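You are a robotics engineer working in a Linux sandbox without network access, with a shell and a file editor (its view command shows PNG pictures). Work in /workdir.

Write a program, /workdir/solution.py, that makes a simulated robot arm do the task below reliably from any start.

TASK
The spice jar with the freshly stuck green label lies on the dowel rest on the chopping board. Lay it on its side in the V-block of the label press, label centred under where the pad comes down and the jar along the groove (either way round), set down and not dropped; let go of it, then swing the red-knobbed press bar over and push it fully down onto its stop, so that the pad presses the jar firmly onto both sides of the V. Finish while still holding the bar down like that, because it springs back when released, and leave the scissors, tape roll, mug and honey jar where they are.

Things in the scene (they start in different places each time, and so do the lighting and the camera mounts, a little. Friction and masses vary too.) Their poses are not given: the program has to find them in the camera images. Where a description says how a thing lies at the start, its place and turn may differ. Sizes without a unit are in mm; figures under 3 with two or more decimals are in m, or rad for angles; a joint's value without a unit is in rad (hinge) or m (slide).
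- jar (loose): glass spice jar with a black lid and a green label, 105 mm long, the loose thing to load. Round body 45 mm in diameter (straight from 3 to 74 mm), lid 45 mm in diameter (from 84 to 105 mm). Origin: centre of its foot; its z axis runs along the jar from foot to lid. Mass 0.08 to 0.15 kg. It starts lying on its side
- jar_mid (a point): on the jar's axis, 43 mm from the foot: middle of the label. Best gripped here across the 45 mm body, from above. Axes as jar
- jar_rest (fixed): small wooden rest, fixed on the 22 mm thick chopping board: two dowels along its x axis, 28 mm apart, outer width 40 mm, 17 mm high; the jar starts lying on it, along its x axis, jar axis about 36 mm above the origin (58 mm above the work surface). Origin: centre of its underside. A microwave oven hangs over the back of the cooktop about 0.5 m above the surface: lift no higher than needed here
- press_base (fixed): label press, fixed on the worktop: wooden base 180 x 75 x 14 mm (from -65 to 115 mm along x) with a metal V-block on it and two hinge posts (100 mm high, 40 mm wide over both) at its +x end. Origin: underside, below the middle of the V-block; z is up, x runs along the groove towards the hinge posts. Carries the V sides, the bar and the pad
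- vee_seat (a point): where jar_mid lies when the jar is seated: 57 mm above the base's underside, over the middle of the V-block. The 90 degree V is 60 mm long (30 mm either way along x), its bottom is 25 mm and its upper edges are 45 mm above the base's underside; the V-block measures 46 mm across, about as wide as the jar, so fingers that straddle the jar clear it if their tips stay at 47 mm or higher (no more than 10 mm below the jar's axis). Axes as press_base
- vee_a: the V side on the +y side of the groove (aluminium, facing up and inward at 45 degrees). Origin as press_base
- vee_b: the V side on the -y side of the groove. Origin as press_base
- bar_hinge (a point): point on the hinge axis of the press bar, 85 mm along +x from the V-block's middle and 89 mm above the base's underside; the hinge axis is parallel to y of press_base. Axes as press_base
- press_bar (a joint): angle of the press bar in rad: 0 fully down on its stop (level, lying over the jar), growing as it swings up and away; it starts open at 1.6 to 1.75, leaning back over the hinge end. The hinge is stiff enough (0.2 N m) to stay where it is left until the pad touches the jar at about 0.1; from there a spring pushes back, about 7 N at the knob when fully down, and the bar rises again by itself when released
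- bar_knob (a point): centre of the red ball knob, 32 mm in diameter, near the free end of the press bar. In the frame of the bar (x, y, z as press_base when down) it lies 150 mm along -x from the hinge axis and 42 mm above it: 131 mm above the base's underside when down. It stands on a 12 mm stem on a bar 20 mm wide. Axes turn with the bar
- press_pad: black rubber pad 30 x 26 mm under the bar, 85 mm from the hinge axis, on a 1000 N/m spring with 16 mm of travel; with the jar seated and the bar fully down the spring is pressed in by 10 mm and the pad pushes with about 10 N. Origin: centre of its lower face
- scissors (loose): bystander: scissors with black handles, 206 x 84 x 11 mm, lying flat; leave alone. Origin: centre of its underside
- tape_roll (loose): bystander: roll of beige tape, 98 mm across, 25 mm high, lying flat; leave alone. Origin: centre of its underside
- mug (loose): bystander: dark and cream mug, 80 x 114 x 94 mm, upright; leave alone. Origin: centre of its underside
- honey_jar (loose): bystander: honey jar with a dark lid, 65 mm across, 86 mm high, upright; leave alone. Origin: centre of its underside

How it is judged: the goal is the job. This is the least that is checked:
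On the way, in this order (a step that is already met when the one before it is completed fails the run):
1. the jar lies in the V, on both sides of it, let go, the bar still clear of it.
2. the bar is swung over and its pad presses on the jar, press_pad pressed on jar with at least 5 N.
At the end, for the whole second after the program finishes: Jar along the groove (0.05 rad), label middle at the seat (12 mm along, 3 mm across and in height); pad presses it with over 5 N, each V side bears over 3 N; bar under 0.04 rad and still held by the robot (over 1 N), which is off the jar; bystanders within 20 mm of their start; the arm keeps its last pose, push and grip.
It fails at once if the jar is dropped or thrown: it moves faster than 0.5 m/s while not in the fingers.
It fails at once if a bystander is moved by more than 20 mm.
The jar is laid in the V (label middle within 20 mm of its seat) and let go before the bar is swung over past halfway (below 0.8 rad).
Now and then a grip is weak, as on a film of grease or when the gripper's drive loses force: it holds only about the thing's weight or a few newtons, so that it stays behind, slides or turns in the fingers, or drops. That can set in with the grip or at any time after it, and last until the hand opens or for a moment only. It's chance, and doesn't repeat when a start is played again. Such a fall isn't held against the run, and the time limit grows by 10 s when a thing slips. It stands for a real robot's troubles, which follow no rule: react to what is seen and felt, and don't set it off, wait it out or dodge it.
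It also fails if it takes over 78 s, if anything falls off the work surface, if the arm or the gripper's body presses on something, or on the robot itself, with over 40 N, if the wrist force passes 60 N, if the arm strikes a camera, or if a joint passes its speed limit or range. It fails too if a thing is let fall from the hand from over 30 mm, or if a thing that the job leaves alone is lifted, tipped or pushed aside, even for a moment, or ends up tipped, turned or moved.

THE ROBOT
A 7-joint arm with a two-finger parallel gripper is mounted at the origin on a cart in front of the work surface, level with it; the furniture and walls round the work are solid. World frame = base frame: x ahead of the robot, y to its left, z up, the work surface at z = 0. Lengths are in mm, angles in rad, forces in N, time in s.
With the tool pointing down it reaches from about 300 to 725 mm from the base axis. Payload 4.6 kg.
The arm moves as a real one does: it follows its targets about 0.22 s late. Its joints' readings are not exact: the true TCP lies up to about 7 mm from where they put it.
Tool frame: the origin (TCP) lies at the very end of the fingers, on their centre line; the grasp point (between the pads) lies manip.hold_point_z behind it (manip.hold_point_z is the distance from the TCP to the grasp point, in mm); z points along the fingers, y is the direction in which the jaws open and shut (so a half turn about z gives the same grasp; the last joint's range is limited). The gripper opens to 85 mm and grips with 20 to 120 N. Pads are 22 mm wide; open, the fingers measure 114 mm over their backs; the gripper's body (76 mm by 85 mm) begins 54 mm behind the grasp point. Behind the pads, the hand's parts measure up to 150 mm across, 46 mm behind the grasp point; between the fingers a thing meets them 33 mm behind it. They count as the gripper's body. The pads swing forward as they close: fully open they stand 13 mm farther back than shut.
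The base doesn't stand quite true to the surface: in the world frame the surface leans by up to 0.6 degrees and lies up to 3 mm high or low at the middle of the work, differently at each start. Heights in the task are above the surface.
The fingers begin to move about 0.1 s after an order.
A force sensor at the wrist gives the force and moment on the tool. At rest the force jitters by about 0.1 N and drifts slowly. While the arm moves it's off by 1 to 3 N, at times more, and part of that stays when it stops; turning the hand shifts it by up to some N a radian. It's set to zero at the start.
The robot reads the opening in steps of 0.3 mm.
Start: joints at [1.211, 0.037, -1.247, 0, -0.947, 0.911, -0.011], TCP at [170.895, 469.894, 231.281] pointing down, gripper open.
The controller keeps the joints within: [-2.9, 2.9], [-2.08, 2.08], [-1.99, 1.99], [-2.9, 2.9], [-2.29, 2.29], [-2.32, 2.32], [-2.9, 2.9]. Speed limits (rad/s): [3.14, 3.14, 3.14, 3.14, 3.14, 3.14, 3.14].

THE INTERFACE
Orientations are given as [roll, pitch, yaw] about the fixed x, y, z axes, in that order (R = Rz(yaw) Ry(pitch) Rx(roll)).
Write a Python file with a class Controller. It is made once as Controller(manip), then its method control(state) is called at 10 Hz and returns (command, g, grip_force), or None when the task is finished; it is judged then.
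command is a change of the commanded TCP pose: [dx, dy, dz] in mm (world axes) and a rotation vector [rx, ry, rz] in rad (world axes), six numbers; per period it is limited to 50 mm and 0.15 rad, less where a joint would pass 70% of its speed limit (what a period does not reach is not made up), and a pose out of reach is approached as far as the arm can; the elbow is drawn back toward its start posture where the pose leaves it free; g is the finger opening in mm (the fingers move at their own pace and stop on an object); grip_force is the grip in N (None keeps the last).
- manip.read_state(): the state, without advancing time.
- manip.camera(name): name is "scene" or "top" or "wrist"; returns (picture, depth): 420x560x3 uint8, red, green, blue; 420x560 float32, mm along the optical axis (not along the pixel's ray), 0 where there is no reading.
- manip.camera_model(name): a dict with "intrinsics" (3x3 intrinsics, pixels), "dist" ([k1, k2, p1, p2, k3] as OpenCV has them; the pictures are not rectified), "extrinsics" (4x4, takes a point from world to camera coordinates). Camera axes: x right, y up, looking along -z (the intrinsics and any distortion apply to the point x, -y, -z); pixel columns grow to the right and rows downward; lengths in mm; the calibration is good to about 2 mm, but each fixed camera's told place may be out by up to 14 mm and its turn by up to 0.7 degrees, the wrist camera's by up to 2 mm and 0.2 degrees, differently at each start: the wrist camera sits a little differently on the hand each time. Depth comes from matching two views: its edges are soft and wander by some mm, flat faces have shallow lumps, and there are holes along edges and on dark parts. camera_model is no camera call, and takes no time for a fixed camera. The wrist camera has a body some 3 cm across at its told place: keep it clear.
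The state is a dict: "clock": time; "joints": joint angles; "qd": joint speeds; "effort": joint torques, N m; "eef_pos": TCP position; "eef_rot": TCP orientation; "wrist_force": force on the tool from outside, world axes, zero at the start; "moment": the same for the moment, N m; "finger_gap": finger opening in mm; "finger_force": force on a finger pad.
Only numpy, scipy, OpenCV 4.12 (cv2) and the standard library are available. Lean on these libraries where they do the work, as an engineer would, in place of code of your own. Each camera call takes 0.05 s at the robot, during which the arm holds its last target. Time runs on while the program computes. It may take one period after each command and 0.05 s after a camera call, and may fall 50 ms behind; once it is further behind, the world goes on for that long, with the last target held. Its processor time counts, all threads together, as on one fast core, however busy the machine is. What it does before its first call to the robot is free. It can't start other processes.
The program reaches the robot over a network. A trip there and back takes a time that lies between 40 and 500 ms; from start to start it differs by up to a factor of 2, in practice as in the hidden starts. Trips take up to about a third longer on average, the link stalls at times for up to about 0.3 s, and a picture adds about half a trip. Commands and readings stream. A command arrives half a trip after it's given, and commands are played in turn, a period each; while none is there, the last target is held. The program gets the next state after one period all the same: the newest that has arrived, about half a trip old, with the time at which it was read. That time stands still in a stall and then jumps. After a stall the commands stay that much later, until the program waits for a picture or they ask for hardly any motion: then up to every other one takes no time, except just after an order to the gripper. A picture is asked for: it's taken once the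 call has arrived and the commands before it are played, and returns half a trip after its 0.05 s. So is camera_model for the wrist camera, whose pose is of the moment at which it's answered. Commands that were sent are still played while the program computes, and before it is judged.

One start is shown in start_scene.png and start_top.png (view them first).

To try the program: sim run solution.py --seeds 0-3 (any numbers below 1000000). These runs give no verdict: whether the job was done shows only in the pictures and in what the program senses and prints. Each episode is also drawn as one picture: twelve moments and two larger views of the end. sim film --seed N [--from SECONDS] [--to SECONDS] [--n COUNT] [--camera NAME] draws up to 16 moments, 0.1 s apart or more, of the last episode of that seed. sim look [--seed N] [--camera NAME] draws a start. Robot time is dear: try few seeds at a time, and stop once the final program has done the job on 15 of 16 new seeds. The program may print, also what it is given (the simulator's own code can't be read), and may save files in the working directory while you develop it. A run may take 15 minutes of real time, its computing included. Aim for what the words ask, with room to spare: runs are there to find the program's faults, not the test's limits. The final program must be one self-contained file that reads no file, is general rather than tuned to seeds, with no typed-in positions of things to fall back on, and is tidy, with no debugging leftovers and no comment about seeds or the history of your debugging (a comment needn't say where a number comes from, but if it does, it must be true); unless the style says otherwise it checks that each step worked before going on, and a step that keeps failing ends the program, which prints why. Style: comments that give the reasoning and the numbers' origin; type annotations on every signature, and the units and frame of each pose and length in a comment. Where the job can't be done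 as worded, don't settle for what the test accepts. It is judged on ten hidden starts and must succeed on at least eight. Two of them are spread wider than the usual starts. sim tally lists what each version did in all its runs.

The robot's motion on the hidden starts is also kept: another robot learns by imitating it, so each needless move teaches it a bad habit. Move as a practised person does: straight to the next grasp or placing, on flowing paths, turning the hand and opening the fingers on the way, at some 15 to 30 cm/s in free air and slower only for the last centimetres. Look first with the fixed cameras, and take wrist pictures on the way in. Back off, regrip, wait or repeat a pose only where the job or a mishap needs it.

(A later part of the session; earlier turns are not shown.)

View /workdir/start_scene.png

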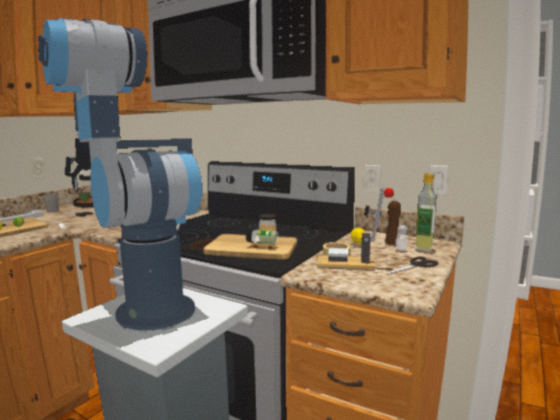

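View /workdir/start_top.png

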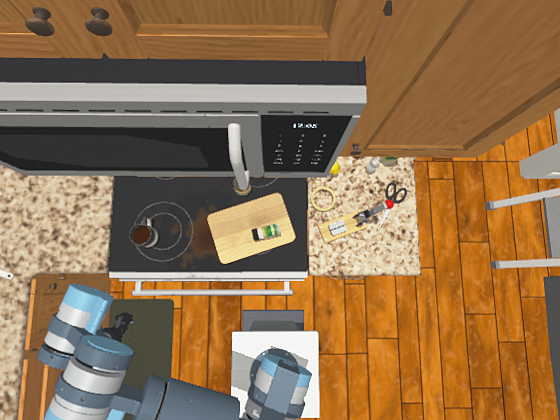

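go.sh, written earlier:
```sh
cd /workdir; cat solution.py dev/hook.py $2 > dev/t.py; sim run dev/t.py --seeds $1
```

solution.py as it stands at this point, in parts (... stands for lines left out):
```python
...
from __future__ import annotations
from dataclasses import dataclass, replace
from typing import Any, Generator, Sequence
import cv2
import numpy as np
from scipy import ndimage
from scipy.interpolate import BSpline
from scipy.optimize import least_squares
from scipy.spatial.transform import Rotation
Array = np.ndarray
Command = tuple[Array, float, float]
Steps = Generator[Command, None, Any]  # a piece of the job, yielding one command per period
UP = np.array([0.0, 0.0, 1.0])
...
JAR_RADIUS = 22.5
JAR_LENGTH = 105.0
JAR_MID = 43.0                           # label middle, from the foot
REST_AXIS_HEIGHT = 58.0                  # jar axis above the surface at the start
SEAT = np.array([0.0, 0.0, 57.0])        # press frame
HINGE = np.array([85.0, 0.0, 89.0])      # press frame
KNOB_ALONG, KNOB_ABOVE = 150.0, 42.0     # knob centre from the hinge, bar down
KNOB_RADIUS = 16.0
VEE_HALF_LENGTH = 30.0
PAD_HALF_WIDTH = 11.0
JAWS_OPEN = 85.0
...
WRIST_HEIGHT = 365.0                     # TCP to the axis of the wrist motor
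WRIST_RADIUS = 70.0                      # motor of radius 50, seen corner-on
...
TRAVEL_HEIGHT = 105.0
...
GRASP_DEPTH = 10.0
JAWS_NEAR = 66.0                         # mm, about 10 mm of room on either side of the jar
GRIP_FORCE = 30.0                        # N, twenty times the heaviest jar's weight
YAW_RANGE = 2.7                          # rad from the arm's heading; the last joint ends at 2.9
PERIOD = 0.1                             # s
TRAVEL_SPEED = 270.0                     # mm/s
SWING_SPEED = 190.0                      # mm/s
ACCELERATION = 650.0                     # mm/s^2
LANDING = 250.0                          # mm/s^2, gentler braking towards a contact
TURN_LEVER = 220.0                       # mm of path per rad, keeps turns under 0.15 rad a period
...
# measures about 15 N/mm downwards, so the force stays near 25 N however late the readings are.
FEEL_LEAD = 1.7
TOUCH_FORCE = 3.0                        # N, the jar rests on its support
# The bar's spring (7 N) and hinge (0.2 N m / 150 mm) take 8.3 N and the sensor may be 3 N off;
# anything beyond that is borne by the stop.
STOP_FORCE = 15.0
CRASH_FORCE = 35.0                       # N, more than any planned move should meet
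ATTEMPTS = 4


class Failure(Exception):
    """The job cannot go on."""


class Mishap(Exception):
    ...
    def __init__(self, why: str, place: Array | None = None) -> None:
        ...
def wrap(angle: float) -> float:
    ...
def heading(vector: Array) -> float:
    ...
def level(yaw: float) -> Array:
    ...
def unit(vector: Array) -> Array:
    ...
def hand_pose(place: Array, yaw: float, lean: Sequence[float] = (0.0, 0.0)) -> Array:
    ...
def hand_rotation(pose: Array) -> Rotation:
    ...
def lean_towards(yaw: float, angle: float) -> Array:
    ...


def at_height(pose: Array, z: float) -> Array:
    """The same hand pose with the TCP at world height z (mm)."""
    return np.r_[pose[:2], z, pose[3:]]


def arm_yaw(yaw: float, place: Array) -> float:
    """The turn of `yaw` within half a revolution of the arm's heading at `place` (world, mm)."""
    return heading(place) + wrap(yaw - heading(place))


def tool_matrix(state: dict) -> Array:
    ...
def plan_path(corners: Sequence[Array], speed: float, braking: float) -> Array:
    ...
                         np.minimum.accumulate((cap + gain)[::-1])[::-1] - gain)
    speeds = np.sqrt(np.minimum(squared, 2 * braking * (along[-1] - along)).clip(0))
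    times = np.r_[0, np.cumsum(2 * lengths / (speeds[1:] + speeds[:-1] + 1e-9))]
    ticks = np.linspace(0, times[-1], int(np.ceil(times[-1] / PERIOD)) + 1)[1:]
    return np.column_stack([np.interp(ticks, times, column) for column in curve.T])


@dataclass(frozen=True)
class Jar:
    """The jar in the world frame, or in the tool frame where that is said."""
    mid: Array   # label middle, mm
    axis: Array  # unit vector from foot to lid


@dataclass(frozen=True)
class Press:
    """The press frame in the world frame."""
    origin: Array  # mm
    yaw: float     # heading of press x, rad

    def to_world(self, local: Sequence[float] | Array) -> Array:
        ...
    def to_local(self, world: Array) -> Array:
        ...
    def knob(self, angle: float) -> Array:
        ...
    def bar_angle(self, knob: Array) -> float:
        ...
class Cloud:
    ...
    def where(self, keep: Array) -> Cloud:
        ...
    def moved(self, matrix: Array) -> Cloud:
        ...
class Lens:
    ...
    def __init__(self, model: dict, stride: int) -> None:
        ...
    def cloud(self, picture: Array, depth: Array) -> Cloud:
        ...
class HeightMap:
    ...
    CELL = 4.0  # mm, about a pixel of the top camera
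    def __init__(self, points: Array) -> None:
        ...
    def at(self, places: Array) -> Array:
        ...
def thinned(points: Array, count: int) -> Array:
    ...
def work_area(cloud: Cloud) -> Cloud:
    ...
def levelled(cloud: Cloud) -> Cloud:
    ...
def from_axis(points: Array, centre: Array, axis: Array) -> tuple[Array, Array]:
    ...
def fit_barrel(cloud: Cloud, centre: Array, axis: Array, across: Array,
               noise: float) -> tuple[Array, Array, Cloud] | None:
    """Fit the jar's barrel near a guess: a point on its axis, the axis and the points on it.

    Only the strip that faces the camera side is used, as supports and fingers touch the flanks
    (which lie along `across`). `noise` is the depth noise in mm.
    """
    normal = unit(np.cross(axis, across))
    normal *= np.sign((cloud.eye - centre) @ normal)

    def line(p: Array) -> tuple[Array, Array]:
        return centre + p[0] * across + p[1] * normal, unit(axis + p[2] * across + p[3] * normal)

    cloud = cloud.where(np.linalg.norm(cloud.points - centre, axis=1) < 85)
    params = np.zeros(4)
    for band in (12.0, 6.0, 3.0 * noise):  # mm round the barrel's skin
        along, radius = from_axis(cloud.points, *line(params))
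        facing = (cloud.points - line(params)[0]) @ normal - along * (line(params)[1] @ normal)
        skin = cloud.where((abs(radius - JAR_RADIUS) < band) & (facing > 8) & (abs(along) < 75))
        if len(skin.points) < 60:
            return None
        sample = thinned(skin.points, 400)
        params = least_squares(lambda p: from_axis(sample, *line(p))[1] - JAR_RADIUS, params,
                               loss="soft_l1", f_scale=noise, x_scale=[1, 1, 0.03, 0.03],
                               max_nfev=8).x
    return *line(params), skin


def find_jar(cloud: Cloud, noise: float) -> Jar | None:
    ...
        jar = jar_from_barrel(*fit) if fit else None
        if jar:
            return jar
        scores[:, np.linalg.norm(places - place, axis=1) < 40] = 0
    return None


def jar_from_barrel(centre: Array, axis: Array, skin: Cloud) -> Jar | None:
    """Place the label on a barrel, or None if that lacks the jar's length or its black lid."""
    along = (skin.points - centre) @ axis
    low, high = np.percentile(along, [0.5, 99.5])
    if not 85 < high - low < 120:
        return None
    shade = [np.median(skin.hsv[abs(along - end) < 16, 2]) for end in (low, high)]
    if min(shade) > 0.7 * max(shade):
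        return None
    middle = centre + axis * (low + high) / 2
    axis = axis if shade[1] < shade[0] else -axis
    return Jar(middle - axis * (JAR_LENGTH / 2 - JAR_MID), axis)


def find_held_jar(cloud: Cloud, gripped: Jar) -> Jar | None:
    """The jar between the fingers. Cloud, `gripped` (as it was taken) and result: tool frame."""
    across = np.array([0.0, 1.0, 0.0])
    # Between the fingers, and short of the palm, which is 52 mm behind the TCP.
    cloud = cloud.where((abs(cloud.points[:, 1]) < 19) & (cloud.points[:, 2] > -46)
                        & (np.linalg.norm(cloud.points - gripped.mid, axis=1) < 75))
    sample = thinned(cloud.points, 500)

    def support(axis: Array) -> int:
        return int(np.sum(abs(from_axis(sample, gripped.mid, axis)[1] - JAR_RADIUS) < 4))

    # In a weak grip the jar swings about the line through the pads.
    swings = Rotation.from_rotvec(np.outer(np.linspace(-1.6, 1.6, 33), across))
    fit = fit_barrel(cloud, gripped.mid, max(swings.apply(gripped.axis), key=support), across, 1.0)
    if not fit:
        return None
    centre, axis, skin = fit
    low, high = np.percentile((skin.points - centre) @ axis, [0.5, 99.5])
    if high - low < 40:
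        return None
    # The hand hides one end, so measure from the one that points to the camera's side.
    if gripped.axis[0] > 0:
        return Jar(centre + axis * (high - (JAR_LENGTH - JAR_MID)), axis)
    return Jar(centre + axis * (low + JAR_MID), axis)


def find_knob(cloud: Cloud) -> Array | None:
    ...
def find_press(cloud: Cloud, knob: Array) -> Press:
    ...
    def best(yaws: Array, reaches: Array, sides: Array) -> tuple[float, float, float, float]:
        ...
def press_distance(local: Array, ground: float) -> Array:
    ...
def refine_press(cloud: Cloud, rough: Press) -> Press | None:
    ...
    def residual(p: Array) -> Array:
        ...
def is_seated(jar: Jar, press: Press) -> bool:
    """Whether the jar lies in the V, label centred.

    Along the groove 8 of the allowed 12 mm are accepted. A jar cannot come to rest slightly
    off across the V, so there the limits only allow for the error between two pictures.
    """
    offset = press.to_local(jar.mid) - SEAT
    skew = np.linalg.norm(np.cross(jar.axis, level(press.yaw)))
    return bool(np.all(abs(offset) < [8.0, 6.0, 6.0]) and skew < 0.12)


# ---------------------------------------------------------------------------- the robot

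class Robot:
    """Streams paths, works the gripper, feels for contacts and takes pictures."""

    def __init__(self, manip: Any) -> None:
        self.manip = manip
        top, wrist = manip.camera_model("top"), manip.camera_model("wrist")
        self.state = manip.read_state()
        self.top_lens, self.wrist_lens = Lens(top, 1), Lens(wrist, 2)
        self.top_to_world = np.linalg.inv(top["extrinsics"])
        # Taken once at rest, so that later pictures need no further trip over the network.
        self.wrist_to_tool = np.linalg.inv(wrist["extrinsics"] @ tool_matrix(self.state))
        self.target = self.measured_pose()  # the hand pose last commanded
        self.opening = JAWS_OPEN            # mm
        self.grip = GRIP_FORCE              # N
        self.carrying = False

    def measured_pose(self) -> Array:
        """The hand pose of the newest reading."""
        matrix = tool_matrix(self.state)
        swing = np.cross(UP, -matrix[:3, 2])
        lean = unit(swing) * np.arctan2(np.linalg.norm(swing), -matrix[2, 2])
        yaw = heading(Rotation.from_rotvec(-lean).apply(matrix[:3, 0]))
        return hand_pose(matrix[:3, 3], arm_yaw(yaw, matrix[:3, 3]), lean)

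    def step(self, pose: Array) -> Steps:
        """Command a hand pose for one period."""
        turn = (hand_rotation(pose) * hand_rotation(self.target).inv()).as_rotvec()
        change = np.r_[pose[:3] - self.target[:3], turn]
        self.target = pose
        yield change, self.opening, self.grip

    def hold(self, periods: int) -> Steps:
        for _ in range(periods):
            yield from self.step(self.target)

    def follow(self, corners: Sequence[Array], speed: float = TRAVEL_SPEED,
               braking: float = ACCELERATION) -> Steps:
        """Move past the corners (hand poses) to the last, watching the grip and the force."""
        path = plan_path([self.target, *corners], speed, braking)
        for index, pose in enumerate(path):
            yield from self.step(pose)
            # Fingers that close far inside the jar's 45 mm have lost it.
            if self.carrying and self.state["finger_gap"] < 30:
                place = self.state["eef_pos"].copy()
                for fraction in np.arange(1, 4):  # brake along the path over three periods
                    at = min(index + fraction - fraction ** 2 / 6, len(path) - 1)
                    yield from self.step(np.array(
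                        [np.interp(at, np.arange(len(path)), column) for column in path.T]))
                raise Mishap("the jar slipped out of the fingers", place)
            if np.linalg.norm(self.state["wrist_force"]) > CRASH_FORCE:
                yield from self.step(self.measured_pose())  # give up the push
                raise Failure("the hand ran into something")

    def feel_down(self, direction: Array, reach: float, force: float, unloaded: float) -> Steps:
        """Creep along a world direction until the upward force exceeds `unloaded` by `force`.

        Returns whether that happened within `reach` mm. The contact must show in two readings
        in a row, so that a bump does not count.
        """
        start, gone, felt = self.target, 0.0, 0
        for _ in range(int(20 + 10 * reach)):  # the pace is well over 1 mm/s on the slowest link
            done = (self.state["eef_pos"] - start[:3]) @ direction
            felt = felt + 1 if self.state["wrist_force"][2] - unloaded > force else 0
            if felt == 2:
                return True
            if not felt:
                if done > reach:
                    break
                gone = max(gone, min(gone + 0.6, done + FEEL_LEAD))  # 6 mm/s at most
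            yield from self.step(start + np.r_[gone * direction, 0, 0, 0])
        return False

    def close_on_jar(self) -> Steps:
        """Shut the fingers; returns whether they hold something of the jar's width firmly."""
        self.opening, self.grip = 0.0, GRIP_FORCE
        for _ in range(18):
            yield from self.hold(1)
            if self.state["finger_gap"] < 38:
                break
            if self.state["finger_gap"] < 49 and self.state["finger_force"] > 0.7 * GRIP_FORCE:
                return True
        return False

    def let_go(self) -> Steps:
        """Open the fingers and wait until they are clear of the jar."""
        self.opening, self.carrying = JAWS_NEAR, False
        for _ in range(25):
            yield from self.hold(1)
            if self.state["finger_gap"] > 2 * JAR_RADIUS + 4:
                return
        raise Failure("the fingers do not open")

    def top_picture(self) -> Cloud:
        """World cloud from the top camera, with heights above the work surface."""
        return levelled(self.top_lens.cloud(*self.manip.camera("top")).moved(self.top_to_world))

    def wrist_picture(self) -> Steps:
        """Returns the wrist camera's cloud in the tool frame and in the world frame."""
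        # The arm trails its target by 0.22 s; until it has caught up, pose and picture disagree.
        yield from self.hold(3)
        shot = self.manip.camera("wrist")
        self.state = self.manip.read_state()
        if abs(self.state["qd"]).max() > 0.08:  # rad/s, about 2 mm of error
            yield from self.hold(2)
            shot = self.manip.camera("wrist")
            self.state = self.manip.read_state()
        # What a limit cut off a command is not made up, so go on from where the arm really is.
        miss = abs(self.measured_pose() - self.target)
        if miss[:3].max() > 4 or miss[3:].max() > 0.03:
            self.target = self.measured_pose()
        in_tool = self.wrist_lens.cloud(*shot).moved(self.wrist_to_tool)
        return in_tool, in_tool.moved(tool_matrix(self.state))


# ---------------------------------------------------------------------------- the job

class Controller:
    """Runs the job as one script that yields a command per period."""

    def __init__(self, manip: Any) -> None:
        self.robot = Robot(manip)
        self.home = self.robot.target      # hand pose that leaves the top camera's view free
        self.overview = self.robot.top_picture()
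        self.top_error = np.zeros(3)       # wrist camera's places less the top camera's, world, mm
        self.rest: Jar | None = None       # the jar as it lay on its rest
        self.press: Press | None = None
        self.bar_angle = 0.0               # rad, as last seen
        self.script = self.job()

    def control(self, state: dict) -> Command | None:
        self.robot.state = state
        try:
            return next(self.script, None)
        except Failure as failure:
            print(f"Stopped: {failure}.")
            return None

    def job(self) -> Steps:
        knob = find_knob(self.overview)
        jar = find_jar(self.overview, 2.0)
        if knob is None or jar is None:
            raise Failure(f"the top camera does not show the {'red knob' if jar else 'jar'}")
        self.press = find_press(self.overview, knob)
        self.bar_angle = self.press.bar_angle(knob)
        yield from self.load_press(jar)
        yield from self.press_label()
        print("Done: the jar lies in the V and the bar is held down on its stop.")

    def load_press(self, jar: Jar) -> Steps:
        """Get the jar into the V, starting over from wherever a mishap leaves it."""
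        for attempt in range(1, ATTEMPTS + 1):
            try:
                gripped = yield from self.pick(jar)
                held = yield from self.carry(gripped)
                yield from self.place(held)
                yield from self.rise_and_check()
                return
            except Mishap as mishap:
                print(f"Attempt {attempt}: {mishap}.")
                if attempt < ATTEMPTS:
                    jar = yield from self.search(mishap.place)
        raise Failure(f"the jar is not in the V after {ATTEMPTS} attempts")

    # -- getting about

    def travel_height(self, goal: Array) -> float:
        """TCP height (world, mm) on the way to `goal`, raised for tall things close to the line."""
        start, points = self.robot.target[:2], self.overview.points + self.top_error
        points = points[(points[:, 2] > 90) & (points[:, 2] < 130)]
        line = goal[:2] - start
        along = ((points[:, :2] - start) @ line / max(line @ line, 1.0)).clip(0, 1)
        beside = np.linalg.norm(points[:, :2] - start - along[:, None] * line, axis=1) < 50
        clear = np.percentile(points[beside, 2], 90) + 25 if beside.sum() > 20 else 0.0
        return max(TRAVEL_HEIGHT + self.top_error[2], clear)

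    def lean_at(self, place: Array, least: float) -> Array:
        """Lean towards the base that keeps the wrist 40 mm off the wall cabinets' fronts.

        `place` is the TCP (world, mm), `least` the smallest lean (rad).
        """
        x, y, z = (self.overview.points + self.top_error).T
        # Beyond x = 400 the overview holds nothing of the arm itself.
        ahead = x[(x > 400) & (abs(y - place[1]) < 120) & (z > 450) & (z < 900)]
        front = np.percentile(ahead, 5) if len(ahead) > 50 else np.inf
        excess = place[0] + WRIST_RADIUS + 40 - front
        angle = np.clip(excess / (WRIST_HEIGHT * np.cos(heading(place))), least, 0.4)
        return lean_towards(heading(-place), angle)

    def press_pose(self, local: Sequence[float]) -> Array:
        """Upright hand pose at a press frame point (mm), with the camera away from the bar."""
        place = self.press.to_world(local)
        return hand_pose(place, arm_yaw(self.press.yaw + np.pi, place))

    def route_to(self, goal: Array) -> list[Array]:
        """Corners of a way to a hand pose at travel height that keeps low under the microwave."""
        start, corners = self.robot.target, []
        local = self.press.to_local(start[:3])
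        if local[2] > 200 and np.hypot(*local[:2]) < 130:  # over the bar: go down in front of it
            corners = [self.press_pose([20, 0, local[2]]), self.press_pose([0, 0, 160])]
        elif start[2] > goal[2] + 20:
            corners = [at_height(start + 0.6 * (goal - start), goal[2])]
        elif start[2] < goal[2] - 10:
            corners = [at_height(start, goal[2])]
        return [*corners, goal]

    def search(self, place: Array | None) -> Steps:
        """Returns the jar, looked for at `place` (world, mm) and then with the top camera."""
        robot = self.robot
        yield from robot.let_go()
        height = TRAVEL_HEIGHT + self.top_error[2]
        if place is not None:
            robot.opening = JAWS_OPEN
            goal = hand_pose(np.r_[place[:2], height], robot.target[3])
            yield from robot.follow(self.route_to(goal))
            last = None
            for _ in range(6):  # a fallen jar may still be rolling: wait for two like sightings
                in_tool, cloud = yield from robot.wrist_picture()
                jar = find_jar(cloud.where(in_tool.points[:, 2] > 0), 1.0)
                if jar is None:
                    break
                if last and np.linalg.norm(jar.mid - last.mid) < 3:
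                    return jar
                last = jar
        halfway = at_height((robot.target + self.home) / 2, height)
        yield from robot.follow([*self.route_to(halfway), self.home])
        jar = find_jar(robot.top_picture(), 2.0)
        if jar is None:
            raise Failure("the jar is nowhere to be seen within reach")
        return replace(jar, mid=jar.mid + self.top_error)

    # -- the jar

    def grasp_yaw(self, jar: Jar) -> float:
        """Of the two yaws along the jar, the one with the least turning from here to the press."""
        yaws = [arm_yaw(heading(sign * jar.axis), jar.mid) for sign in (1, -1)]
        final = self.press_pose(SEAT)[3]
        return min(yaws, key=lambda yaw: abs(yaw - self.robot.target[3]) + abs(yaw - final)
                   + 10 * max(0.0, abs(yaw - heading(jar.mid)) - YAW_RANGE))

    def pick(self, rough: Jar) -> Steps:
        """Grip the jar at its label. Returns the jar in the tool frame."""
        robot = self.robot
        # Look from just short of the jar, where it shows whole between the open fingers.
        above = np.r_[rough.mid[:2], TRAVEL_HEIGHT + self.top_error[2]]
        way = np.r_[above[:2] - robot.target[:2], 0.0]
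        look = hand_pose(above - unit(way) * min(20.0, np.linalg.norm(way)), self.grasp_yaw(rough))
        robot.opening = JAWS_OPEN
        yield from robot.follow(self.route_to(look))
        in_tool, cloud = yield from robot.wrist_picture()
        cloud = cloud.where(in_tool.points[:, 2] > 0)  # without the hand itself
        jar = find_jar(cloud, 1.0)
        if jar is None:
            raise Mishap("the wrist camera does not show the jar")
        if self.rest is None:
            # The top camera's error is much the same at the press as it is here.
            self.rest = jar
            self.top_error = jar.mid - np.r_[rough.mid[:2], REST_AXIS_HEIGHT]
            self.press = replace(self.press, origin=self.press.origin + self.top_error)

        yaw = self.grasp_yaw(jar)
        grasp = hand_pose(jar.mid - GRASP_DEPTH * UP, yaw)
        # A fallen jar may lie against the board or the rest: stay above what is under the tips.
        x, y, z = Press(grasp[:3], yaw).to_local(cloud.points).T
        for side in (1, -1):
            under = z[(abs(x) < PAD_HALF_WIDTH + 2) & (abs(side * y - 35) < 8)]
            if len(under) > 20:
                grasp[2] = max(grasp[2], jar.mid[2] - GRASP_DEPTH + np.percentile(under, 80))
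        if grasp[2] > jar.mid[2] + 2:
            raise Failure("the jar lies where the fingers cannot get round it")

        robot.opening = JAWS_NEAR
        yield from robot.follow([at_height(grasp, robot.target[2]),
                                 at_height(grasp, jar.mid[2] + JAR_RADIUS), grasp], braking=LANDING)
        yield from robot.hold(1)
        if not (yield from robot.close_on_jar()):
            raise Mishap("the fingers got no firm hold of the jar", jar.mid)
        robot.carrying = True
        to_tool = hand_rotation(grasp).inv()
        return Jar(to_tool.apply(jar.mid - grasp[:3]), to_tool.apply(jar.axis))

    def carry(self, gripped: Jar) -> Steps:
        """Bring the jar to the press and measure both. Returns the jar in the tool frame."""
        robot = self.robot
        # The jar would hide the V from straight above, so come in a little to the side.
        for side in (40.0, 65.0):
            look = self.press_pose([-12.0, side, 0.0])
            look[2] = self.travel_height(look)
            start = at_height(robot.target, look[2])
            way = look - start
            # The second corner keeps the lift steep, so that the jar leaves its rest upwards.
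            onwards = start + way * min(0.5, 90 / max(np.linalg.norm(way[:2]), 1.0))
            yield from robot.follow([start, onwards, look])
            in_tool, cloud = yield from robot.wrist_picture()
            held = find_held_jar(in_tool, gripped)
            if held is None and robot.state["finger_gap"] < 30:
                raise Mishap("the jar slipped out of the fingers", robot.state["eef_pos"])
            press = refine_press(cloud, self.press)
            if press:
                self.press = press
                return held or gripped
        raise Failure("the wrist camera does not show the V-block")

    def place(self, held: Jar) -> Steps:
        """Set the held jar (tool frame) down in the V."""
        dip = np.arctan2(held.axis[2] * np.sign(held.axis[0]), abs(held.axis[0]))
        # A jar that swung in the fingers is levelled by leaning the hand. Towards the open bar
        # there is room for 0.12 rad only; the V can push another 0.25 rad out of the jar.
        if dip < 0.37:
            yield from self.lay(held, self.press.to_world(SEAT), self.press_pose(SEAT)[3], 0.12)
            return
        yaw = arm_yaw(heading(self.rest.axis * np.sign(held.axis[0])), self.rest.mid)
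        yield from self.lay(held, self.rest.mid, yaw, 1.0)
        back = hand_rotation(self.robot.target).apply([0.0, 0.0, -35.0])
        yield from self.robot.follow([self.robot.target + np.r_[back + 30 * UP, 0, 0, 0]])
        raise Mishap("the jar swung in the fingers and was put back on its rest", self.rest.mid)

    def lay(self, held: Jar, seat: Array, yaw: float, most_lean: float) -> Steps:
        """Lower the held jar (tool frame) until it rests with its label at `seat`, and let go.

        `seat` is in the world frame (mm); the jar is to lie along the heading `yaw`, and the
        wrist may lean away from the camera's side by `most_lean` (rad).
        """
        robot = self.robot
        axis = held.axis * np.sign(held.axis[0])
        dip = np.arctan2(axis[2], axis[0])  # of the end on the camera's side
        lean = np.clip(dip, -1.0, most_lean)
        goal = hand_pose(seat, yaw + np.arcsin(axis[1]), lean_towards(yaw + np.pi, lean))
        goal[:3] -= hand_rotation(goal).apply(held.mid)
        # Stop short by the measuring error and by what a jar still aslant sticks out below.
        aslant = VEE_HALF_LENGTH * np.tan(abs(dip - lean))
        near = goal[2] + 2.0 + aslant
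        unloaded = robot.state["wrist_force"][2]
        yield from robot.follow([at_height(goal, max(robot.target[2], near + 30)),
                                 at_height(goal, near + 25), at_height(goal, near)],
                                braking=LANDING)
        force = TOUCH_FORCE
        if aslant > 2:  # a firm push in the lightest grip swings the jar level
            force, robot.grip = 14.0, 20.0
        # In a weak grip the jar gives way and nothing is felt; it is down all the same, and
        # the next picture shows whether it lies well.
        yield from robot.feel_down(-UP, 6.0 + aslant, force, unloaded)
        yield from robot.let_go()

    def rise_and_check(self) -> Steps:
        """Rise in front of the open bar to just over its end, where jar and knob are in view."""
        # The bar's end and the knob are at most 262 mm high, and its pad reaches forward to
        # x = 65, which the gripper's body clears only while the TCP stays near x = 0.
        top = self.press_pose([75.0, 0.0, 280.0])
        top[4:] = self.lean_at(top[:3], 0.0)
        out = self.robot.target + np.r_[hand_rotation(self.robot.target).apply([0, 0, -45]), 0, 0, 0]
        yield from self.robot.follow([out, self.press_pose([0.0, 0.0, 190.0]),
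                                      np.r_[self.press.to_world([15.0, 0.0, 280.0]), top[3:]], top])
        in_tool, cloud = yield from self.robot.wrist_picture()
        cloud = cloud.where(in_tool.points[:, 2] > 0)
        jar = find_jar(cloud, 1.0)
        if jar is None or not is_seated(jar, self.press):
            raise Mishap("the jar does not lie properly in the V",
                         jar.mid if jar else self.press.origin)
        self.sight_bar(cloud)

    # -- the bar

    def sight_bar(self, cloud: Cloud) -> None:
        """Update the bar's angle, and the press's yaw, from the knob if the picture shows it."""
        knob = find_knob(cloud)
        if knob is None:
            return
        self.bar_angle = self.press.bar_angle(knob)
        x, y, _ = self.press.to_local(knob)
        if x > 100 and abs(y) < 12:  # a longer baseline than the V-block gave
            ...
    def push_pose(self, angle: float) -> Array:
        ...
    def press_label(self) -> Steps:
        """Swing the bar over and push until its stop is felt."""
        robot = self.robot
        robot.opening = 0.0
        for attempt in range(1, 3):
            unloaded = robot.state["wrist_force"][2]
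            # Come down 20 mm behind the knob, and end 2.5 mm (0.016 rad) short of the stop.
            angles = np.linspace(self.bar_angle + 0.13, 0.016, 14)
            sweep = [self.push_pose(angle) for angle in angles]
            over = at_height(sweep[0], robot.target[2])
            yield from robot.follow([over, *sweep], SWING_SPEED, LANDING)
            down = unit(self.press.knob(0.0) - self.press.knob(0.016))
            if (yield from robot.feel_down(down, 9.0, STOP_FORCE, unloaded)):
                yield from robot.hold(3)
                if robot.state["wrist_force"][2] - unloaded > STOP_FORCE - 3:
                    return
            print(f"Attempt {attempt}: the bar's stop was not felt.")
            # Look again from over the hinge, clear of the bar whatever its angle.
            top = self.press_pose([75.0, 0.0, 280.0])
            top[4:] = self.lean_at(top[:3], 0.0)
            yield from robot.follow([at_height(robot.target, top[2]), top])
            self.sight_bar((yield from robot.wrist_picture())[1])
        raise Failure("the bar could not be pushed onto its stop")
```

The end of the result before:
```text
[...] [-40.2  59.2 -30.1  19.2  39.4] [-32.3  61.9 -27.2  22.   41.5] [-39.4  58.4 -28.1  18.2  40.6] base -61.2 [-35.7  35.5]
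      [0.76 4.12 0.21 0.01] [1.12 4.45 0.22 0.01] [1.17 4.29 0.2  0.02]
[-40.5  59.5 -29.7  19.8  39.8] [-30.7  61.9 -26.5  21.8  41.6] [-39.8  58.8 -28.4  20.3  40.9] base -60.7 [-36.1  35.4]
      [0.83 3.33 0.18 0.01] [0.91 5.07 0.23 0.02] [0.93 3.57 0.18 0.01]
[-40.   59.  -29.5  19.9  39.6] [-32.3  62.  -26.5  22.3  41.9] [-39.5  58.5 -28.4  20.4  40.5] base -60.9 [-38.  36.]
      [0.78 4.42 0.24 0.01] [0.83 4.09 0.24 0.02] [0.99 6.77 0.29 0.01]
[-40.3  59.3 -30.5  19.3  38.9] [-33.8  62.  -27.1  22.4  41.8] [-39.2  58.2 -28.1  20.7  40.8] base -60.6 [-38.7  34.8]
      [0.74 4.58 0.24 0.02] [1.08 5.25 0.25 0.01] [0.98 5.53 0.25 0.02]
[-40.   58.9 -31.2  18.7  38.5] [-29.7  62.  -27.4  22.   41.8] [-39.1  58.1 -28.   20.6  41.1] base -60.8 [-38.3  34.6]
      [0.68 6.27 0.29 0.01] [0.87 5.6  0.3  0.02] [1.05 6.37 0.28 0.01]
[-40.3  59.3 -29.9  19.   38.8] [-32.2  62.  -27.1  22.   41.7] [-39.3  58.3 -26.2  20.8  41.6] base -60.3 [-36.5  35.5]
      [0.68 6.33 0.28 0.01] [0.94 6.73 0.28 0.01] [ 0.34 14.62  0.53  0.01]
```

```bash
cd /workdir; python3 - <<'E'
s=open('solution.py').read()
def rep(a,b):
    global s
    assert s.count(a)==1,(s.count(a),a)
    s=s.replace(a,b)
def between(a,b,new):
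    global s
    i=s.index(a);j=s.index(b,i);s=s[:i]+new+s[j:]

rep('''    """Fit the jar's barrel near a guess: a point on its axis, the axis and the points on it.

    Only the strip that faces the camera side is used, as supports and fingers touch the flanks
    (which lie along `across`). `noise` is the depth noise in mm.
''','''    """Fit the jar's barrel near a guess. Returns a point on its axis, the axis and its crest.

    Only the side that faces the camera is used, as supports and fingers touch the flanks
    (which lie along `across`). The crest is the middle strip of that side; it is narrow enough
    to run between the hinge posts. `noise` is the depth noise in mm.
''')
rep("axis=1) < 85)\n    params","axis=1) < 100)\n    params")
rep(" & (facing > 8) & (abs(along) < 75))"," & (facing > 8))")
rep("""    return *line(params), skin
""","""    centre, axis = line(params)
    crest = skin.where(abs((skin.points - centre) @ unit(np.cross(normal, axis))) < 9)
    return (centre, axis, crest) if len(crest.points) > 20 else None
""")
rep("def jar_from_barrel(centre: Array, axis: Array, skin: Cloud)","def jar_from_barrel(centre: Array, axis: Array, crest: Cloud)")
rep("along = (skin.points - centre) @ axis\n","along = (crest.points - centre) @ axis\n")
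rep("np.median(skin.hsv[abs(along - end) < 16, 2])","np.median(crest.hsv[abs(along - end) < 16, 2])")
rep("gripped.mid, axis=1) < 75))","gripped.mid, axis=1) < 90))")
rep("""    centre, axis, skin = fit
    low, high = np.percentile((skin.points""","""    centre, axis, crest = fit
    low, high = np.percentile((crest.points""")

between("    def close_on_jar(","    def let_go(",'''    def close_on_jar(self) -> Steps:
        """Shut the fingers; returns whether they hold something of the jar's width firmly."""
        self.opening, self.grip = 0.0, GRIP_FORCE
        touching = set()  # times of the readings in which the fingers stood at the jar
        for _ in range(25):
            yield from self.hold(1)
            gap = self.state["finger_gap"]
            if gap < 38 or len(touching) > 2:
                break
            if gap < 49:
                if self.state["finger_force"] > 0.7 * GRIP_FORCE:
                    return True
                touching.add(self.state["clock"])
        return False

''')
between("        # What a limit cut off","\n\n# ------",'''        tool = tool_matrix(self.state)
        miss = self.measured_pose() - self.target
        if abs(miss[:3]).max() > 4 or abs(miss[3:]).max() > 0.03:
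            # What a limit cut off a command is not made up, so go on from where the arm is.
            self.target = self.measured_pose()
        else:
            # The picture is some 0.08 s older than the reading, and the lag halves in that time.
            tool[:3, 3] += miss[:3]
        in_tool = self.wrist_lens.cloud(*shot).moved(self.wrist_to_tool)
        return in_tool, in_tool.moved(tool)
''')
between("    def load_press(","    # -- getting about",'''    def load_press(self, rough: Jar) -> Steps:
        """Get the jar into the V, starting over from wherever a mishap leaves it."""
        for attempt in range(1, ATTEMPTS + 1):
            try:
                jar, cloud = yield from self.approach(rough, may_roll=attempt > 1)
                if not is_seated(jar, self.press):  # a slip over the V can leave it seated
                    gripped = yield from self.pick(jar, cloud)
                    held = yield from self.carry(gripped)
                    yield from self.place(held)
                yield from self.rise_and_check()
                return
            except Mishap as mishap:
                print(f"Attempt {attempt}: {mishap}.")
                if attempt < ATTEMPTS:
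                    yield from self.robot.let_go()
                    if mishap.place is None:
                        rough = yield from self.search()
                    else:
                        rough = Jar(mishap.place, level(self.robot.target[3]))
        raise Failure(f"the jar is not in the V after {ATTEMPTS} attempts")

''')
rep("ATTEMPTS = 4","ATTEMPTS = 5")
between("    def travel_height(","    def lean_at(",'''    def travel_height(self, goal: Array) -> float:
        """TCP height (world, mm) for carrying the jar to `goal`, clear of what stands between."""
        start, points = self.robot.target[:2], self.overview.points + [*self.top_error[:2], 0]
        # The jar's underside passes 92 mm over the surface: only a thing like the mug matters.
        points = points[(points[:, 2] > 88) & (points[:, 2] < 130)]
        line = goal[:2] - start
        along = ((points[:, :2] - start) @ line / max(line @ line, 1.0)).clip(0, 1)
        beside = np.linalg.norm(points[:, :2] - start - along[:, None] * line, axis=1) < 50
        clear = np.median(points[beside, 2]) + 22 if beside.sum() > 20 else 0.0
        return max(TRAVEL_HEIGHT, clear) + self.top_error[2]

''')
between("    def search(","    # -- the jar",'''    def search(self) -> Steps:
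        """Take the arm out of the top camera's view. Returns the jar as that then shows it."""
        robot = self.robot
        halfway = at_height((robot.target + self.home) / 2, TRAVEL_HEIGHT + self.top_error[2])
        yield from robot.follow([*self.route_to(halfway), self.home])
        jar = find_jar(robot.top_picture(), 2.0)
        if jar is None:
            raise Failure("the jar is nowhere to be seen within reach")
        return replace(jar, mid=jar.mid + self.top_error)

''')
between("    def pick(","        # A fallen jar may lie",'''    def approach(self, rough: Jar, may_roll: bool) -> Steps:
        """Come in over the jar. Returns it and its surroundings as the wrist camera sees them."""
        robot = self.robot
        # Look from just short of the jar, where it shows whole between the open fingers.
        above = np.r_[rough.mid[:2], TRAVEL_HEIGHT + self.top_error[2]]
        way = np.r_[above[:2] - robot.target[:2], 0.0]
        look = hand_pose(above - unit(way) * min(20.0, np.linalg.norm(way)), self.grasp_yaw(rough))
        robot.opening = JAWS_OPEN
        yield from robot.follow(self.route_to(look))
        last = None
        for _ in range(8):
            in_tool, cloud = yield from robot.wrist_picture()
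            cloud = cloud.where(in_tool.points[:, 2] > 0)  # without the hand itself
            jar = find_jar(cloud, 1.0)
            if jar is None:
                raise Mishap("the wrist camera does not show the jar", last.mid if last else None)
            if self.rest is None:
                # The top camera's error is much the same at the press as it is here.
                self.rest = jar
                self.top_error = jar.mid - np.r_[rough.mid[:2], REST_AXIS_HEIGHT]
                self.press = replace(self.press, origin=self.press.origin + self.top_error)
            if not may_roll or (last and np.linalg.norm(jar.mid - last.mid) < 3):
                return jar, cloud
            last = jar
        raise Mishap("the jar keeps rolling", jar.mid)

    def pick(self, jar: Jar, cloud: Cloud) -> Steps:
        """Grip the jar at its label. Returns the jar in the tool frame."""
        robot = self.robot
        x, y, _ = self.press.to_local(jar.mid)
        if 26 < x < 200 and abs(y) < 80:  # the gripper's body would meet the open bar
            raise Failure("the jar lies too close to the bar to be gripped")
        yaw = self.grasp_yaw(jar)
        grasp = hand_pose(jar.mid - GRASP_DEPTH * UP, yaw)
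''')
rep('''        if not (yield from robot.close_on_jar()):
            raise Mishap("the fingers got no firm hold of the jar", jar.mid)
''','''        if not (yield from robot.close_on_jar()):
            yield from robot.let_go()
            if not (yield from robot.close_on_jar()):
                raise Mishap("the fingers got no firm hold of the jar", jar.mid)
''')
rep('''            if self.state["finger_gap"] > 2 * JAR_RADIUS + 4:''','''            if self.state["finger_gap"] > 2 * JAR_RADIUS + 5:''')
open('solution.py','w').write(s)
E
cat > dev/inj.py <<'E'
_C2=Controller
class Controller(_C2):
    """fault injection: MODE in behind / drop:<periods> / turn:<rad>"""
    def __init__(s,m): super().__init__(m); s.n=0; s.done=False
    def pick(s,jar,cloud):
        if MODE[0]=='turn' and not s.done:
            s.done=True;r=s.robot;yaw=s.grasp_yaw(jar);g=hand_pose(jar.mid,yaw,lean_towards(yaw+np.pi,MODE[1]));g[:3]+=hand_rotation(g).apply([0,0,MODE[2]])
            r.opening=JAWS_NEAR
            yield from r.follow([at_height(g,100),g],braking=LANDING);yield from r.hold(2);yield from r.close_on_jar();r.carrying=True
            yield from r.follow([at_height(g,115)]);yield from r.follow([hand_pose(np.r_[g[:2],115],yaw)])
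            return Jar(np.array([0,0,-10.]),np.array([1.,0,0]))
        return (yield from super().pick(jar,cloud))
    def control(s,st):
        r=super().control(st)
        if r and MODE[0]=='drop' and s.robot.carrying:
            s.n+=1
            if MODE[1]<=s.n<MODE[1]+MODE[2]: r=(r[0],50.,r[2])
        return r
E
t(){ echo "MODE=$2" > dev/m.py; cat dev/inj.py >> dev/m.py; echo "== $2"; sh dev/go.sh $1 dev/m.py | grep -v "printed\|find_knob\| 0.0 find"; }
t 2 "('drop',1,4)"; t 3 "('drop',12,3)"; t 4 "('turn',.3,10)"; t 5 "('turn',.55,8)"
```

```text
== ('drop',1,4)
seed 2: ran (24.52 s, 0.12 s of it while the program computed)
  peaks (forces smoothed over 0.04 s; joint_speed as a share of its limit): {'wrist_N': 23.05, 'joint_speed': 0.29}
        2.5 find_jar Jar(mid=([460.96, 227.38,  61.63]), axis=([ 0.76,  0.65, -0.  ]))
            SEAT [-530.52  -10.8     1.  ] skew 0.741
    Attempt 1: the jar slipped out of the fingers.
        7.1 find_jar Jar(mid=([460.19, 226.98,  61.38]), axis=([0.77, 0.64, 0.  ]))
        7.6 find_jar Jar(mid=([460.47, 226.98,  61.46]), axis=([0.77, 0.64, 0.  ]))
            SEAT [-530.11  -11.28    0.83] skew 0.745
       12.9 find_held_jar Jar(mid=([-2.23,  0.32, -9.78]), axis=([ 1.  , -0.  ,  0.01]))
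       12.9 refine_press Press(origin=([ 452.93, -310.2 ,   -1.14]), yaw=(-1.6104289685440467))
       15.1 feel True took 0.6 meas depth -0.5 cmd 0.5 [-4.53  1.1   4.66] unl -1.1
       17.3 find_jar Jar(mid=([ 452.46, -310.17,   55.68]), axis=([ 0.05,  1.  , -0.02]))
            SEAT [-0.01 -0.47 -0.18] skew 0.019
       22.7 feel True took 1.7 meas depth 1.1 cmd 2.6 [-3.35 -6.49 18.73] unl 0.1
    Done: the jar lies in the V and the bar is held down on its stop.
      end 23.0 [-4.55 -6.64 21.47] q min [-0.85 -0.04 -1.56 -0.   -0.97  0.63 -2.36] max [ 1.21  0.36 -0.84  0.01 -0.71  1.17 -0.01]
       /workdir/data/r218871_1584.pk
seed 2 drawn, picture: /workdir/pics/film_19_2.png
1 run
== ('drop',12,3)
seed 3: ran (31.51 s, 0.2 s of it while the program computed)
  peaks (forces smoothed over 0.04 s; joint_speed as a share of its limit): {'wrist_N': 23.52, 'joint_speed': 0.28}
        2.6 find_jar Jar(mid=([456.11, 132.05,  59.14]), axis=([ 0.28,  0.96, -0.01]))
            SEAT [-435.06   89.29    1.  ] skew 0.442
    Attempt 1: the jar slipped out of the fingers.
        8.3 find_jar None
    Attempt 2: the wrist camera does not show the jar.
       11.8 find_jar Jar(mid=([469.53, -44.36,  32.1 ]), axis=([0.03, 0.98, 0.17]))
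       14.9 find_jar Jar(mid=([476.26, -32.25,  32.8 ]), axis=([0.09, 0.97, 0.21]))
       15.4 find_jar Jar(mid=([476.15, -32.77,  32.65]), axis=([0.09, 0.97, 0.21]))
            SEAT [-269.26   80.4   -25.49] skew 0.331
       19.4 find_held_jar Jar(mid=([-2.31, -0.25, -8.32]), axis=([ 0.98,  0.  , -0.21]))
       19.4 refine_press Press(origin=([ 432.9 , -319.39,   -0.58]), yaw=(-1.3709823026723966))
       21.8 feel True took 0.8 meas depth 0.3 cmd 1.3 [-5.21 -0.68  4.46] unl -1.4
       23.9 find_jar Jar(mid=([ 431.26, -320.51,   56.8 ]), axis=([-0.2 ,  0.98, -0.03]))
            SEAT [ 0.77 -1.84  0.38] skew 0.027
       29.8 feel True took 2.2 meas depth 4.0 cmd 5.5 [-1.17 -1.35 20.6 ] unl -0.1
    Done: the jar lies in the V and the bar is held down on its stop.
      end 30.1 [-1.89 -1.28 23.22] q min [-0.83 -0.4  -1.81 -0.17 -1.14  0.49 -2.57] max [ 1.21  0.42 -0.81  0.   -0.67  1.18 -0.01]
       /workdir/data/r218974_1607.pk
seed 3 drawn, picture: /workdir/pics/film_20_3.png
1 run
== ('turn',.3,10)
seed 4: ran (20.99 s, 0.18 s of it while the program computed)
  peaks (forces smoothed over 0.04 s; joint_speed as a share of its limit): {'wrist_N': 23.65, 'joint_speed': 0.25}
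        2.8 find_jar Jar(mid=([534.97, 176.38,  63.45]), axis=([ 0.57,  0.82, -0.01]))
            SEAT [-434.08   32.72    1.  ] skew 0.509
        8.5 find_held_jar Jar(mid=([ -4.42,   0.06, -10.55]), axis=([0.95, 0.  , 0.32]))
        8.5 refine_press Press(origin=([ 472.65, -261.8 ,    5.33]), yaw=(-1.6035813330283817))
       12.1 feel True took 2.0 meas depth 3.4 cmd 4.8 [-9.88 -2.3  15.65] unl -1.2
       14.2 find_jar Jar(mid=([ 471.18, -263.32,   62.57]), axis=([ 0.05,  1.  , -0.02]))
            SEAT [ 1.57 -1.42  0.24] skew 0.024
       19.3 feel True took 1.4 meas depth 1.1 cmd 2.6 [-6.77 -6.82 18.5 ] unl 0.1
    Done: the jar lies in the V and the bar is held down on its stop.
      end 19.6 [-7.81 -6.93 21.19] q min [-0.79 -0.06 -1.69 -0.01 -0.98  0.44 -2.29] max [ 1.21  0.31 -0.87  0.24 -0.74  1.15 -0.01]
       /workdir/data/r219047_1631.pk
seed 4 drawn, picture: /workdir/pics/film_21_4.png
1 run
== ('turn',.55,8)
seed 5: ran (32.34 s, 0.13 s of it while the program computed)
  peaks (forces smoothed over 0.04 s; joint_speed as a share of its limit): {'wrist_N': 23.32, 'joint_speed': 0.51}
        2.3 find_jar Jar(mid=([436.42, 248.56,  61.42]), axis=([ 0.69,  0.73, -0.  ]))
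            SEAT [-540.68   47.08    1.  ] skew 0.734
        8.9 find_held_jar Jar(mid=([ -5.01,   0.56, -11.82]), axis=([0.85, 0.01, 0.53]))
        8.9 refine_press Press(origin=([ 431.94, -298.01,   -1.21]), yaw=(-1.5190131211467404))
       13.4 feel True took 0.9 meas depth 0.6 cmd 1.8 [ 1.13 -4.75  7.97] unl -1.1
    Attempt 1: the jar swung in the fingers and was put back on its rest.
       16.0 find_jar Jar(mid=([440.92, 252.66,  61.32]), axis=([ 0.68,  0.73, -0.  ]))
       16.9 find_jar Jar(mid=([441.26, 253.12,  61.37]), axis=([0.68, 0.73, 0.  ]))
            SEAT [-549.92   37.83    5.58] skew 0.716
       21.6 find_held_jar Jar(mid=([ -3.09,   0.61, -10.04]), axis=([ 1.  , -0.01,  0.01]))
       21.6 refine_press Press(origin=([ 430.85, -297.47,   -1.89]), yaw=(-1.5236072491980672))
       23.8 feel True took 0.7 meas depth 0.4 cmd 1.4 [-4.97 -1.03  4.25] unl -1.1
       25.9 find_jar Jar(mid=([ 430.35, -298.77,   54.91]), axis=([-0.05,  1.  , -0.01]))
            SEAT [ 1.28 -0.56 -0.2 ] skew 0.014
       30.6 feel True took 1.2 meas depth 0.9 cmd 2.3 [-3.37 -6.11 18.61] unl 0.2
    Done: the jar lies in the V and the bar is held down on its stop.
      end 30.9 [-4.63 -6.33 21.71] q min [-0.84 -0.42 -1.99 -0.   -1.51 -0.43 -2.45] max [ 1.21  0.31 -0.91  0.4  -0.74  1.12 -0.01]
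       /workdir/data/r219152_1654.pk
seed 5 drawn, picture: /workdir/pics/film_22_5.png
1 run
```

```bash
cd /workdir; python3 - <<'E'
s=open('solution.py').read()
def rep(a,b):
    global s
    assert s.count(a)==1,(s.count(a),a)
    s=s.replace(a,b)
def between(a,b,new):
    global s
    i=s.index(a);j=s.index(b,i);s=s[:i]+new+s[j:]
between("    def place(","    # -- the bar",'''    def place(self, held: Jar) -> Steps:
        """Set the held jar (tool frame) down in the V, leaning the hand so that it lies level."""
        robot = self.robot
        if dip(held) < 0.25:
            # The hand can lean 0.12 rad before it nears the open bar, and 0.85 rad the other
            # way before the camera nears the worktop.
            yield from self.lay(held, self.press_pose(SEAT)[3], -0.85, 0.12)
            return
        # The jar has swung in a weak grip. Turned round, the hand leans away from the bar
        # instead: by 0.3 rad or more the camera clears the bar, up to 1.3 its body the worktop.
        aside = self.press_pose([-110.0, 0.0, 125.0])
        yaw = arm_yaw(self.press.yaw, aside)
        turned = hand_pose(aside[:3], yaw, lean_towards(yaw + np.pi, min(dip(held), 1.3)))
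        yield from robot.follow([aside, turned])
        in_tool, _ = yield from robot.wrist_picture()  # it may have swung further meanwhile
        yield from self.lay(find_held_jar(in_tool, held) or held, yaw, 0.3, 1.3)
        yield from robot.follow([drawn_back(robot.target), np.r_[aside[:3], robot.target[3:]], aside])

    def lay(self, held: Jar, yaw: float, least_lean: float, most_lean: float) -> Steps:
        """Lower the held jar (tool frame) until it rests in the V, and let go.

        `yaw` is the hand's heading along the groove; the leans (rad) bound how far the wrist
        may tip away from the camera's side.
        """
        robot = self.robot
        lean = np.clip(dip(held), least_lean, most_lean)
        skew = np.arcsin(camera_end(held)[1])
        goal = hand_pose(self.press.to_world(SEAT), yaw + skew, lean_towards(yaw + np.pi, lean))
        goal[:3] -= hand_rotation(goal).apply(held.mid)
        # Stop short by the measuring error and by what a jar still aslant sticks out below.
        short = 2.0 + VEE_HALF_LENGTH * np.tan(min(abs(dip(held) - lean), 0.9))
        near = goal[2] + short
        unloaded = robot.state["wrist_force"][2]
        yield from robot.follow([at_height(goal, max(robot.target[2], near + 30)),
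                                 at_height(goal, near + 25), at_height(goal, near)],
                                braking=LANDING)
        # In a weak grip the jar gives way and nothing is felt; it is down all the same, and
        # the next picture shows whether it lies well.
        yield from robot.feel_down(-UP, short + 3.0, TOUCH_FORCE, unloaded)
        yield from robot.let_go()

    def lookout_pose(self) -> Array:
        """Hand pose over the hinge, with jar and knob in view and 18 mm clear of the bar's end."""
        pose = self.press_pose([75.0, 0.0, 280.0])
        return np.r_[pose[:4], self.lean_at(pose[:3], 0.0)]

    def rise_and_check(self) -> Steps:
        """Rise on the way to the knob, and see that the jar has stayed in its seat."""
        robot, lookout = self.robot, self.lookout_pose()
        # The open bar's pad reaches forward to press x = 65, which the gripper's body clears
        # only while the TCP stays near x = 0.
        yield from robot.follow([drawn_back(robot.target), self.press_pose([0.0, 0.0, 190.0]),
                                 np.r_[self.press.to_world([15.0, 0.0, 280.0]), lookout[3:]],
                                 lookout])
        in_tool, cloud = yield from robot.wrist_picture()
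        cloud = cloud.where(in_tool.points[:, 2] > 0)
        jar = find_jar(cloud, 1.0)
        if jar is None or not is_seated(jar, self.press):
            raise Mishap("the jar does not lie properly in the V",
                         jar.mid if jar else self.press.origin)
        self.sight_bar(cloud)

''')
rep('''            top = self.press_pose([75.0, 0.0, 280.0])
            top[4:] = self.lean_at(top[:3], 0.0)
            yield from robot.follow([at_height(robot.target, top[2]), top])
''','''            lookout = self.lookout_pose()
            yield from robot.follow([at_height(robot.target, lookout[2]), lookout])
''')
rep('''def arm_yaw(''','''def drawn_back(pose: Array) -> Array:
    """The hand pose 45 mm back along the fingers, where their tips are past a jar they held."""
    return pose + np.r_[hand_rotation(pose).apply([0.0, 0.0, -45.0]), 0, 0, 0]


def arm_yaw(''')
rep('''@dataclass(frozen=True)
class Press:''','''def camera_end(held: Jar) -> Array:
    """Axis of a held jar (tool frame) towards the end on the camera's side, or the hanging end."""
    return held.axis * np.sign(held.axis @ [2.0, 0.0, 1.0])


def dip(held: Jar) -> float:
    """Angle (rad) by which that end of a held jar (tool frame) has swung away from the hand."""
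    end = camera_end(held)
    return float(np.arctan2(end[2], end[0]))


@dataclass(frozen=True)
class Press:''')
rep("    if gripped.axis[0] > 0:\n","    if camera_end(gripped) @ gripped.axis > 0:\n")
rep("        self.rest: Jar | None = None       # the jar as it lay on its rest\n","        self.jar_touched = False           # until then it lies still on its rest\n")
rep("self.approach(rough, may_roll=attempt > 1)","self.approach(rough)")
rep("rough: Jar, may_roll: bool)","rough: Jar)")
between("            if self.rest is None:","            last = jar",'''            if not self.jar_touched:
                # The top camera's error is much the same at the press as it is here.
                self.top_error = jar.mid - np.r_[rough.mid[:2], REST_AXIS_HEIGHT]
                self.press = replace(self.press, origin=self.press.origin + self.top_error)
                return jar, cloud
            if last and np.linalg.norm(jar.mid - last.mid) < 3:  # a fallen jar has stopped rolling
                return jar, cloud
''')
rep("        robot.opening = JAWS_NEAR\n        yield","        robot.opening, self.jar_touched = JAWS_NEAR, True\n        yield")
rep("        self.grip = GRIP_FORCE              # N\n","")
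rep("yield change, self.opening, self.grip","yield change, self.opening, GRIP_FORCE")
rep("self.opening, self.grip = 0.0, GRIP_FORCE","self.opening = 0.0")
open('solution.py','w').write(s)
s=open('dev/inj.py').read()
s=s.replace("s.done=True;","s.done=s.jar_touched=True;")
open('dev/inj.py','w').write(s)
E
cat > dev/inj.sh <<'E'
cd /workdir; echo "MODE=$2" > dev/m.py; cat dev/inj.py >> dev/m.py; echo "== $2"; sh dev/go.sh $1 dev/m.py | grep -v "printed\|find_knob\| 0.0 find"
E
sh dev/inj.sh 5 "('turn',.55,8)"; sh dev/inj.sh 0 "('turn',1.1,1)"; sh dev/inj.sh 8 "('turn',-.5,8)"
```

```text
== ('turn',.55,8)
seed 5: ran (23.68 s, 0.21 s of it while the program computed)
  peaks (forces smoothed over 0.04 s; joint_speed as a share of its limit): {'wrist_N': 23.58, 'joint_speed': 0.51}
        2.4 find_jar Jar(mid=([436.09, 248.17,  61.39]), axis=([ 0.68,  0.73, -0.  ]))
            SEAT [-540.68   47.08    1.  ] skew 0.734
    Attempt 1: the jar slipped out of the fingers.
        7.6 find_jar Jar(mid=([435.37, 246.41,  61.22]), axis=([0.68, 0.74, 0.  ]))
        8.5 find_jar Jar(mid=([434.97, 246.3 ,  61.1 ]), axis=([0.68, 0.73, 0.  ]))
            SEAT [-538.9    45.83    0.71] skew 0.729
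       13.2 find_held_jar Jar(mid=([ -3.04,   0.45, -10.29]), axis=([ 1.  , -0.  ,  0.01]))
       13.2 refine_press Press(origin=([ 430.91, -297.42,   -1.93]), yaw=(-1.5254746665068906))
       15.1 feel True took 0.6 meas depth -0.1 cmd 0.8 [-4.99 -0.64  4.48] unl -1.0
       17.2 find_jar Jar(mid=([ 430.14, -297.79,   54.85]), axis=([-0.06,  1.  , -0.01]))
            SEAT [ 0.33 -0.79 -0.23] skew 0.020
       22.0 feel True took 1.2 meas depth 0.8 cmd 2.3 [-3.82 -6.31 19.19] unl 0.1
    Done: the jar lies in the V and the bar is held down on its stop.
      end 22.3 [-4.84 -6.23 21.85] q min [-0.84 -0.36 -1.99 -0.   -1.49 -0.42 -2.45] max [ 1.21  0.31 -0.91  0.39 -0.74  1.12 -0.01]
       /workdir/data/r219363_1696.pk
seed 5 drawn, picture: /workdir/pics/film_23_5.png
1 run
== ('turn',1.1,1)
seed 0: stopped at 6.97 s: the arm or the gripper's body pressed on something with over 40 N (arm wrist1 on microwave_c2) (6.97 s, 0.1 s of it while the program computed)
  peaks (forces smoothed over 0.04 s; joint_speed as a share of its limit): {'wrist_N': 5.42, 'joint_speed': 0.69}
        2.5 find_jar Jar(mid=([510.12, 337.56,  67.71]), axis=([ 0.54,  0.84, -0.  ]))
            SEAT [-598.18   42.44    1.  ] skew 0.485
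seed 0 drawn, picture: /workdir/pics/film_24_0.png
1 run
== ('turn',-.5,8)
seed 8: ran (20.92 s, 0.16 s of it while the program computed)
  peaks (forces smoothed over 0.04 s; joint_speed as a share of its limit): {'wrist_N': 26.85, 'joint_speed': 0.36}
        2.6 find_jar Jar(mid=([475.44, 230.55,  63.23]), axis=([ 0.68,  0.73, -0.01]))
            SEAT [-397.87  155.35    1.  ] skew 0.873
        8.8 find_held_jar Jar(mid=([-2.27, -0.04, -4.56]), axis=([ 0.9 , -0.07, -0.43]))
        8.8 refine_press Press(origin=([ 451.3 , -204.88,    4.98]), yaw=(-1.2593432266219327))
       11.1 feel True took 0.4 meas depth -1.5 cmd 0.0 [5.31 1.07 4.83] unl -1.3
       13.3 find_jar Jar(mid=([ 451.5 , -207.93,   63.  ]), axis=([-0.28,  0.96, -0.03]))
            SEAT [ 2.97 -0.74  1.02] skew 0.038
       19.2 feel True took 2.4 meas depth 4.7 cmd 6.3 [-2.06 -1.77 21.26] unl 0.0
    Done: the jar lies in the V and the bar is held down on its stop.
      end 19.5 [-3.31 -2.   25.33] q min [-0.65 -0.22 -1.93 -0.43 -0.99  0.35 -2.51] max [ 1.21  0.79 -0.77  0.   -0.73  1.36 -0.01]
       /workdir/data/r219475_1754.pk
seed 8 drawn, picture: /workdir/pics/film_25_8.png
1 run
```

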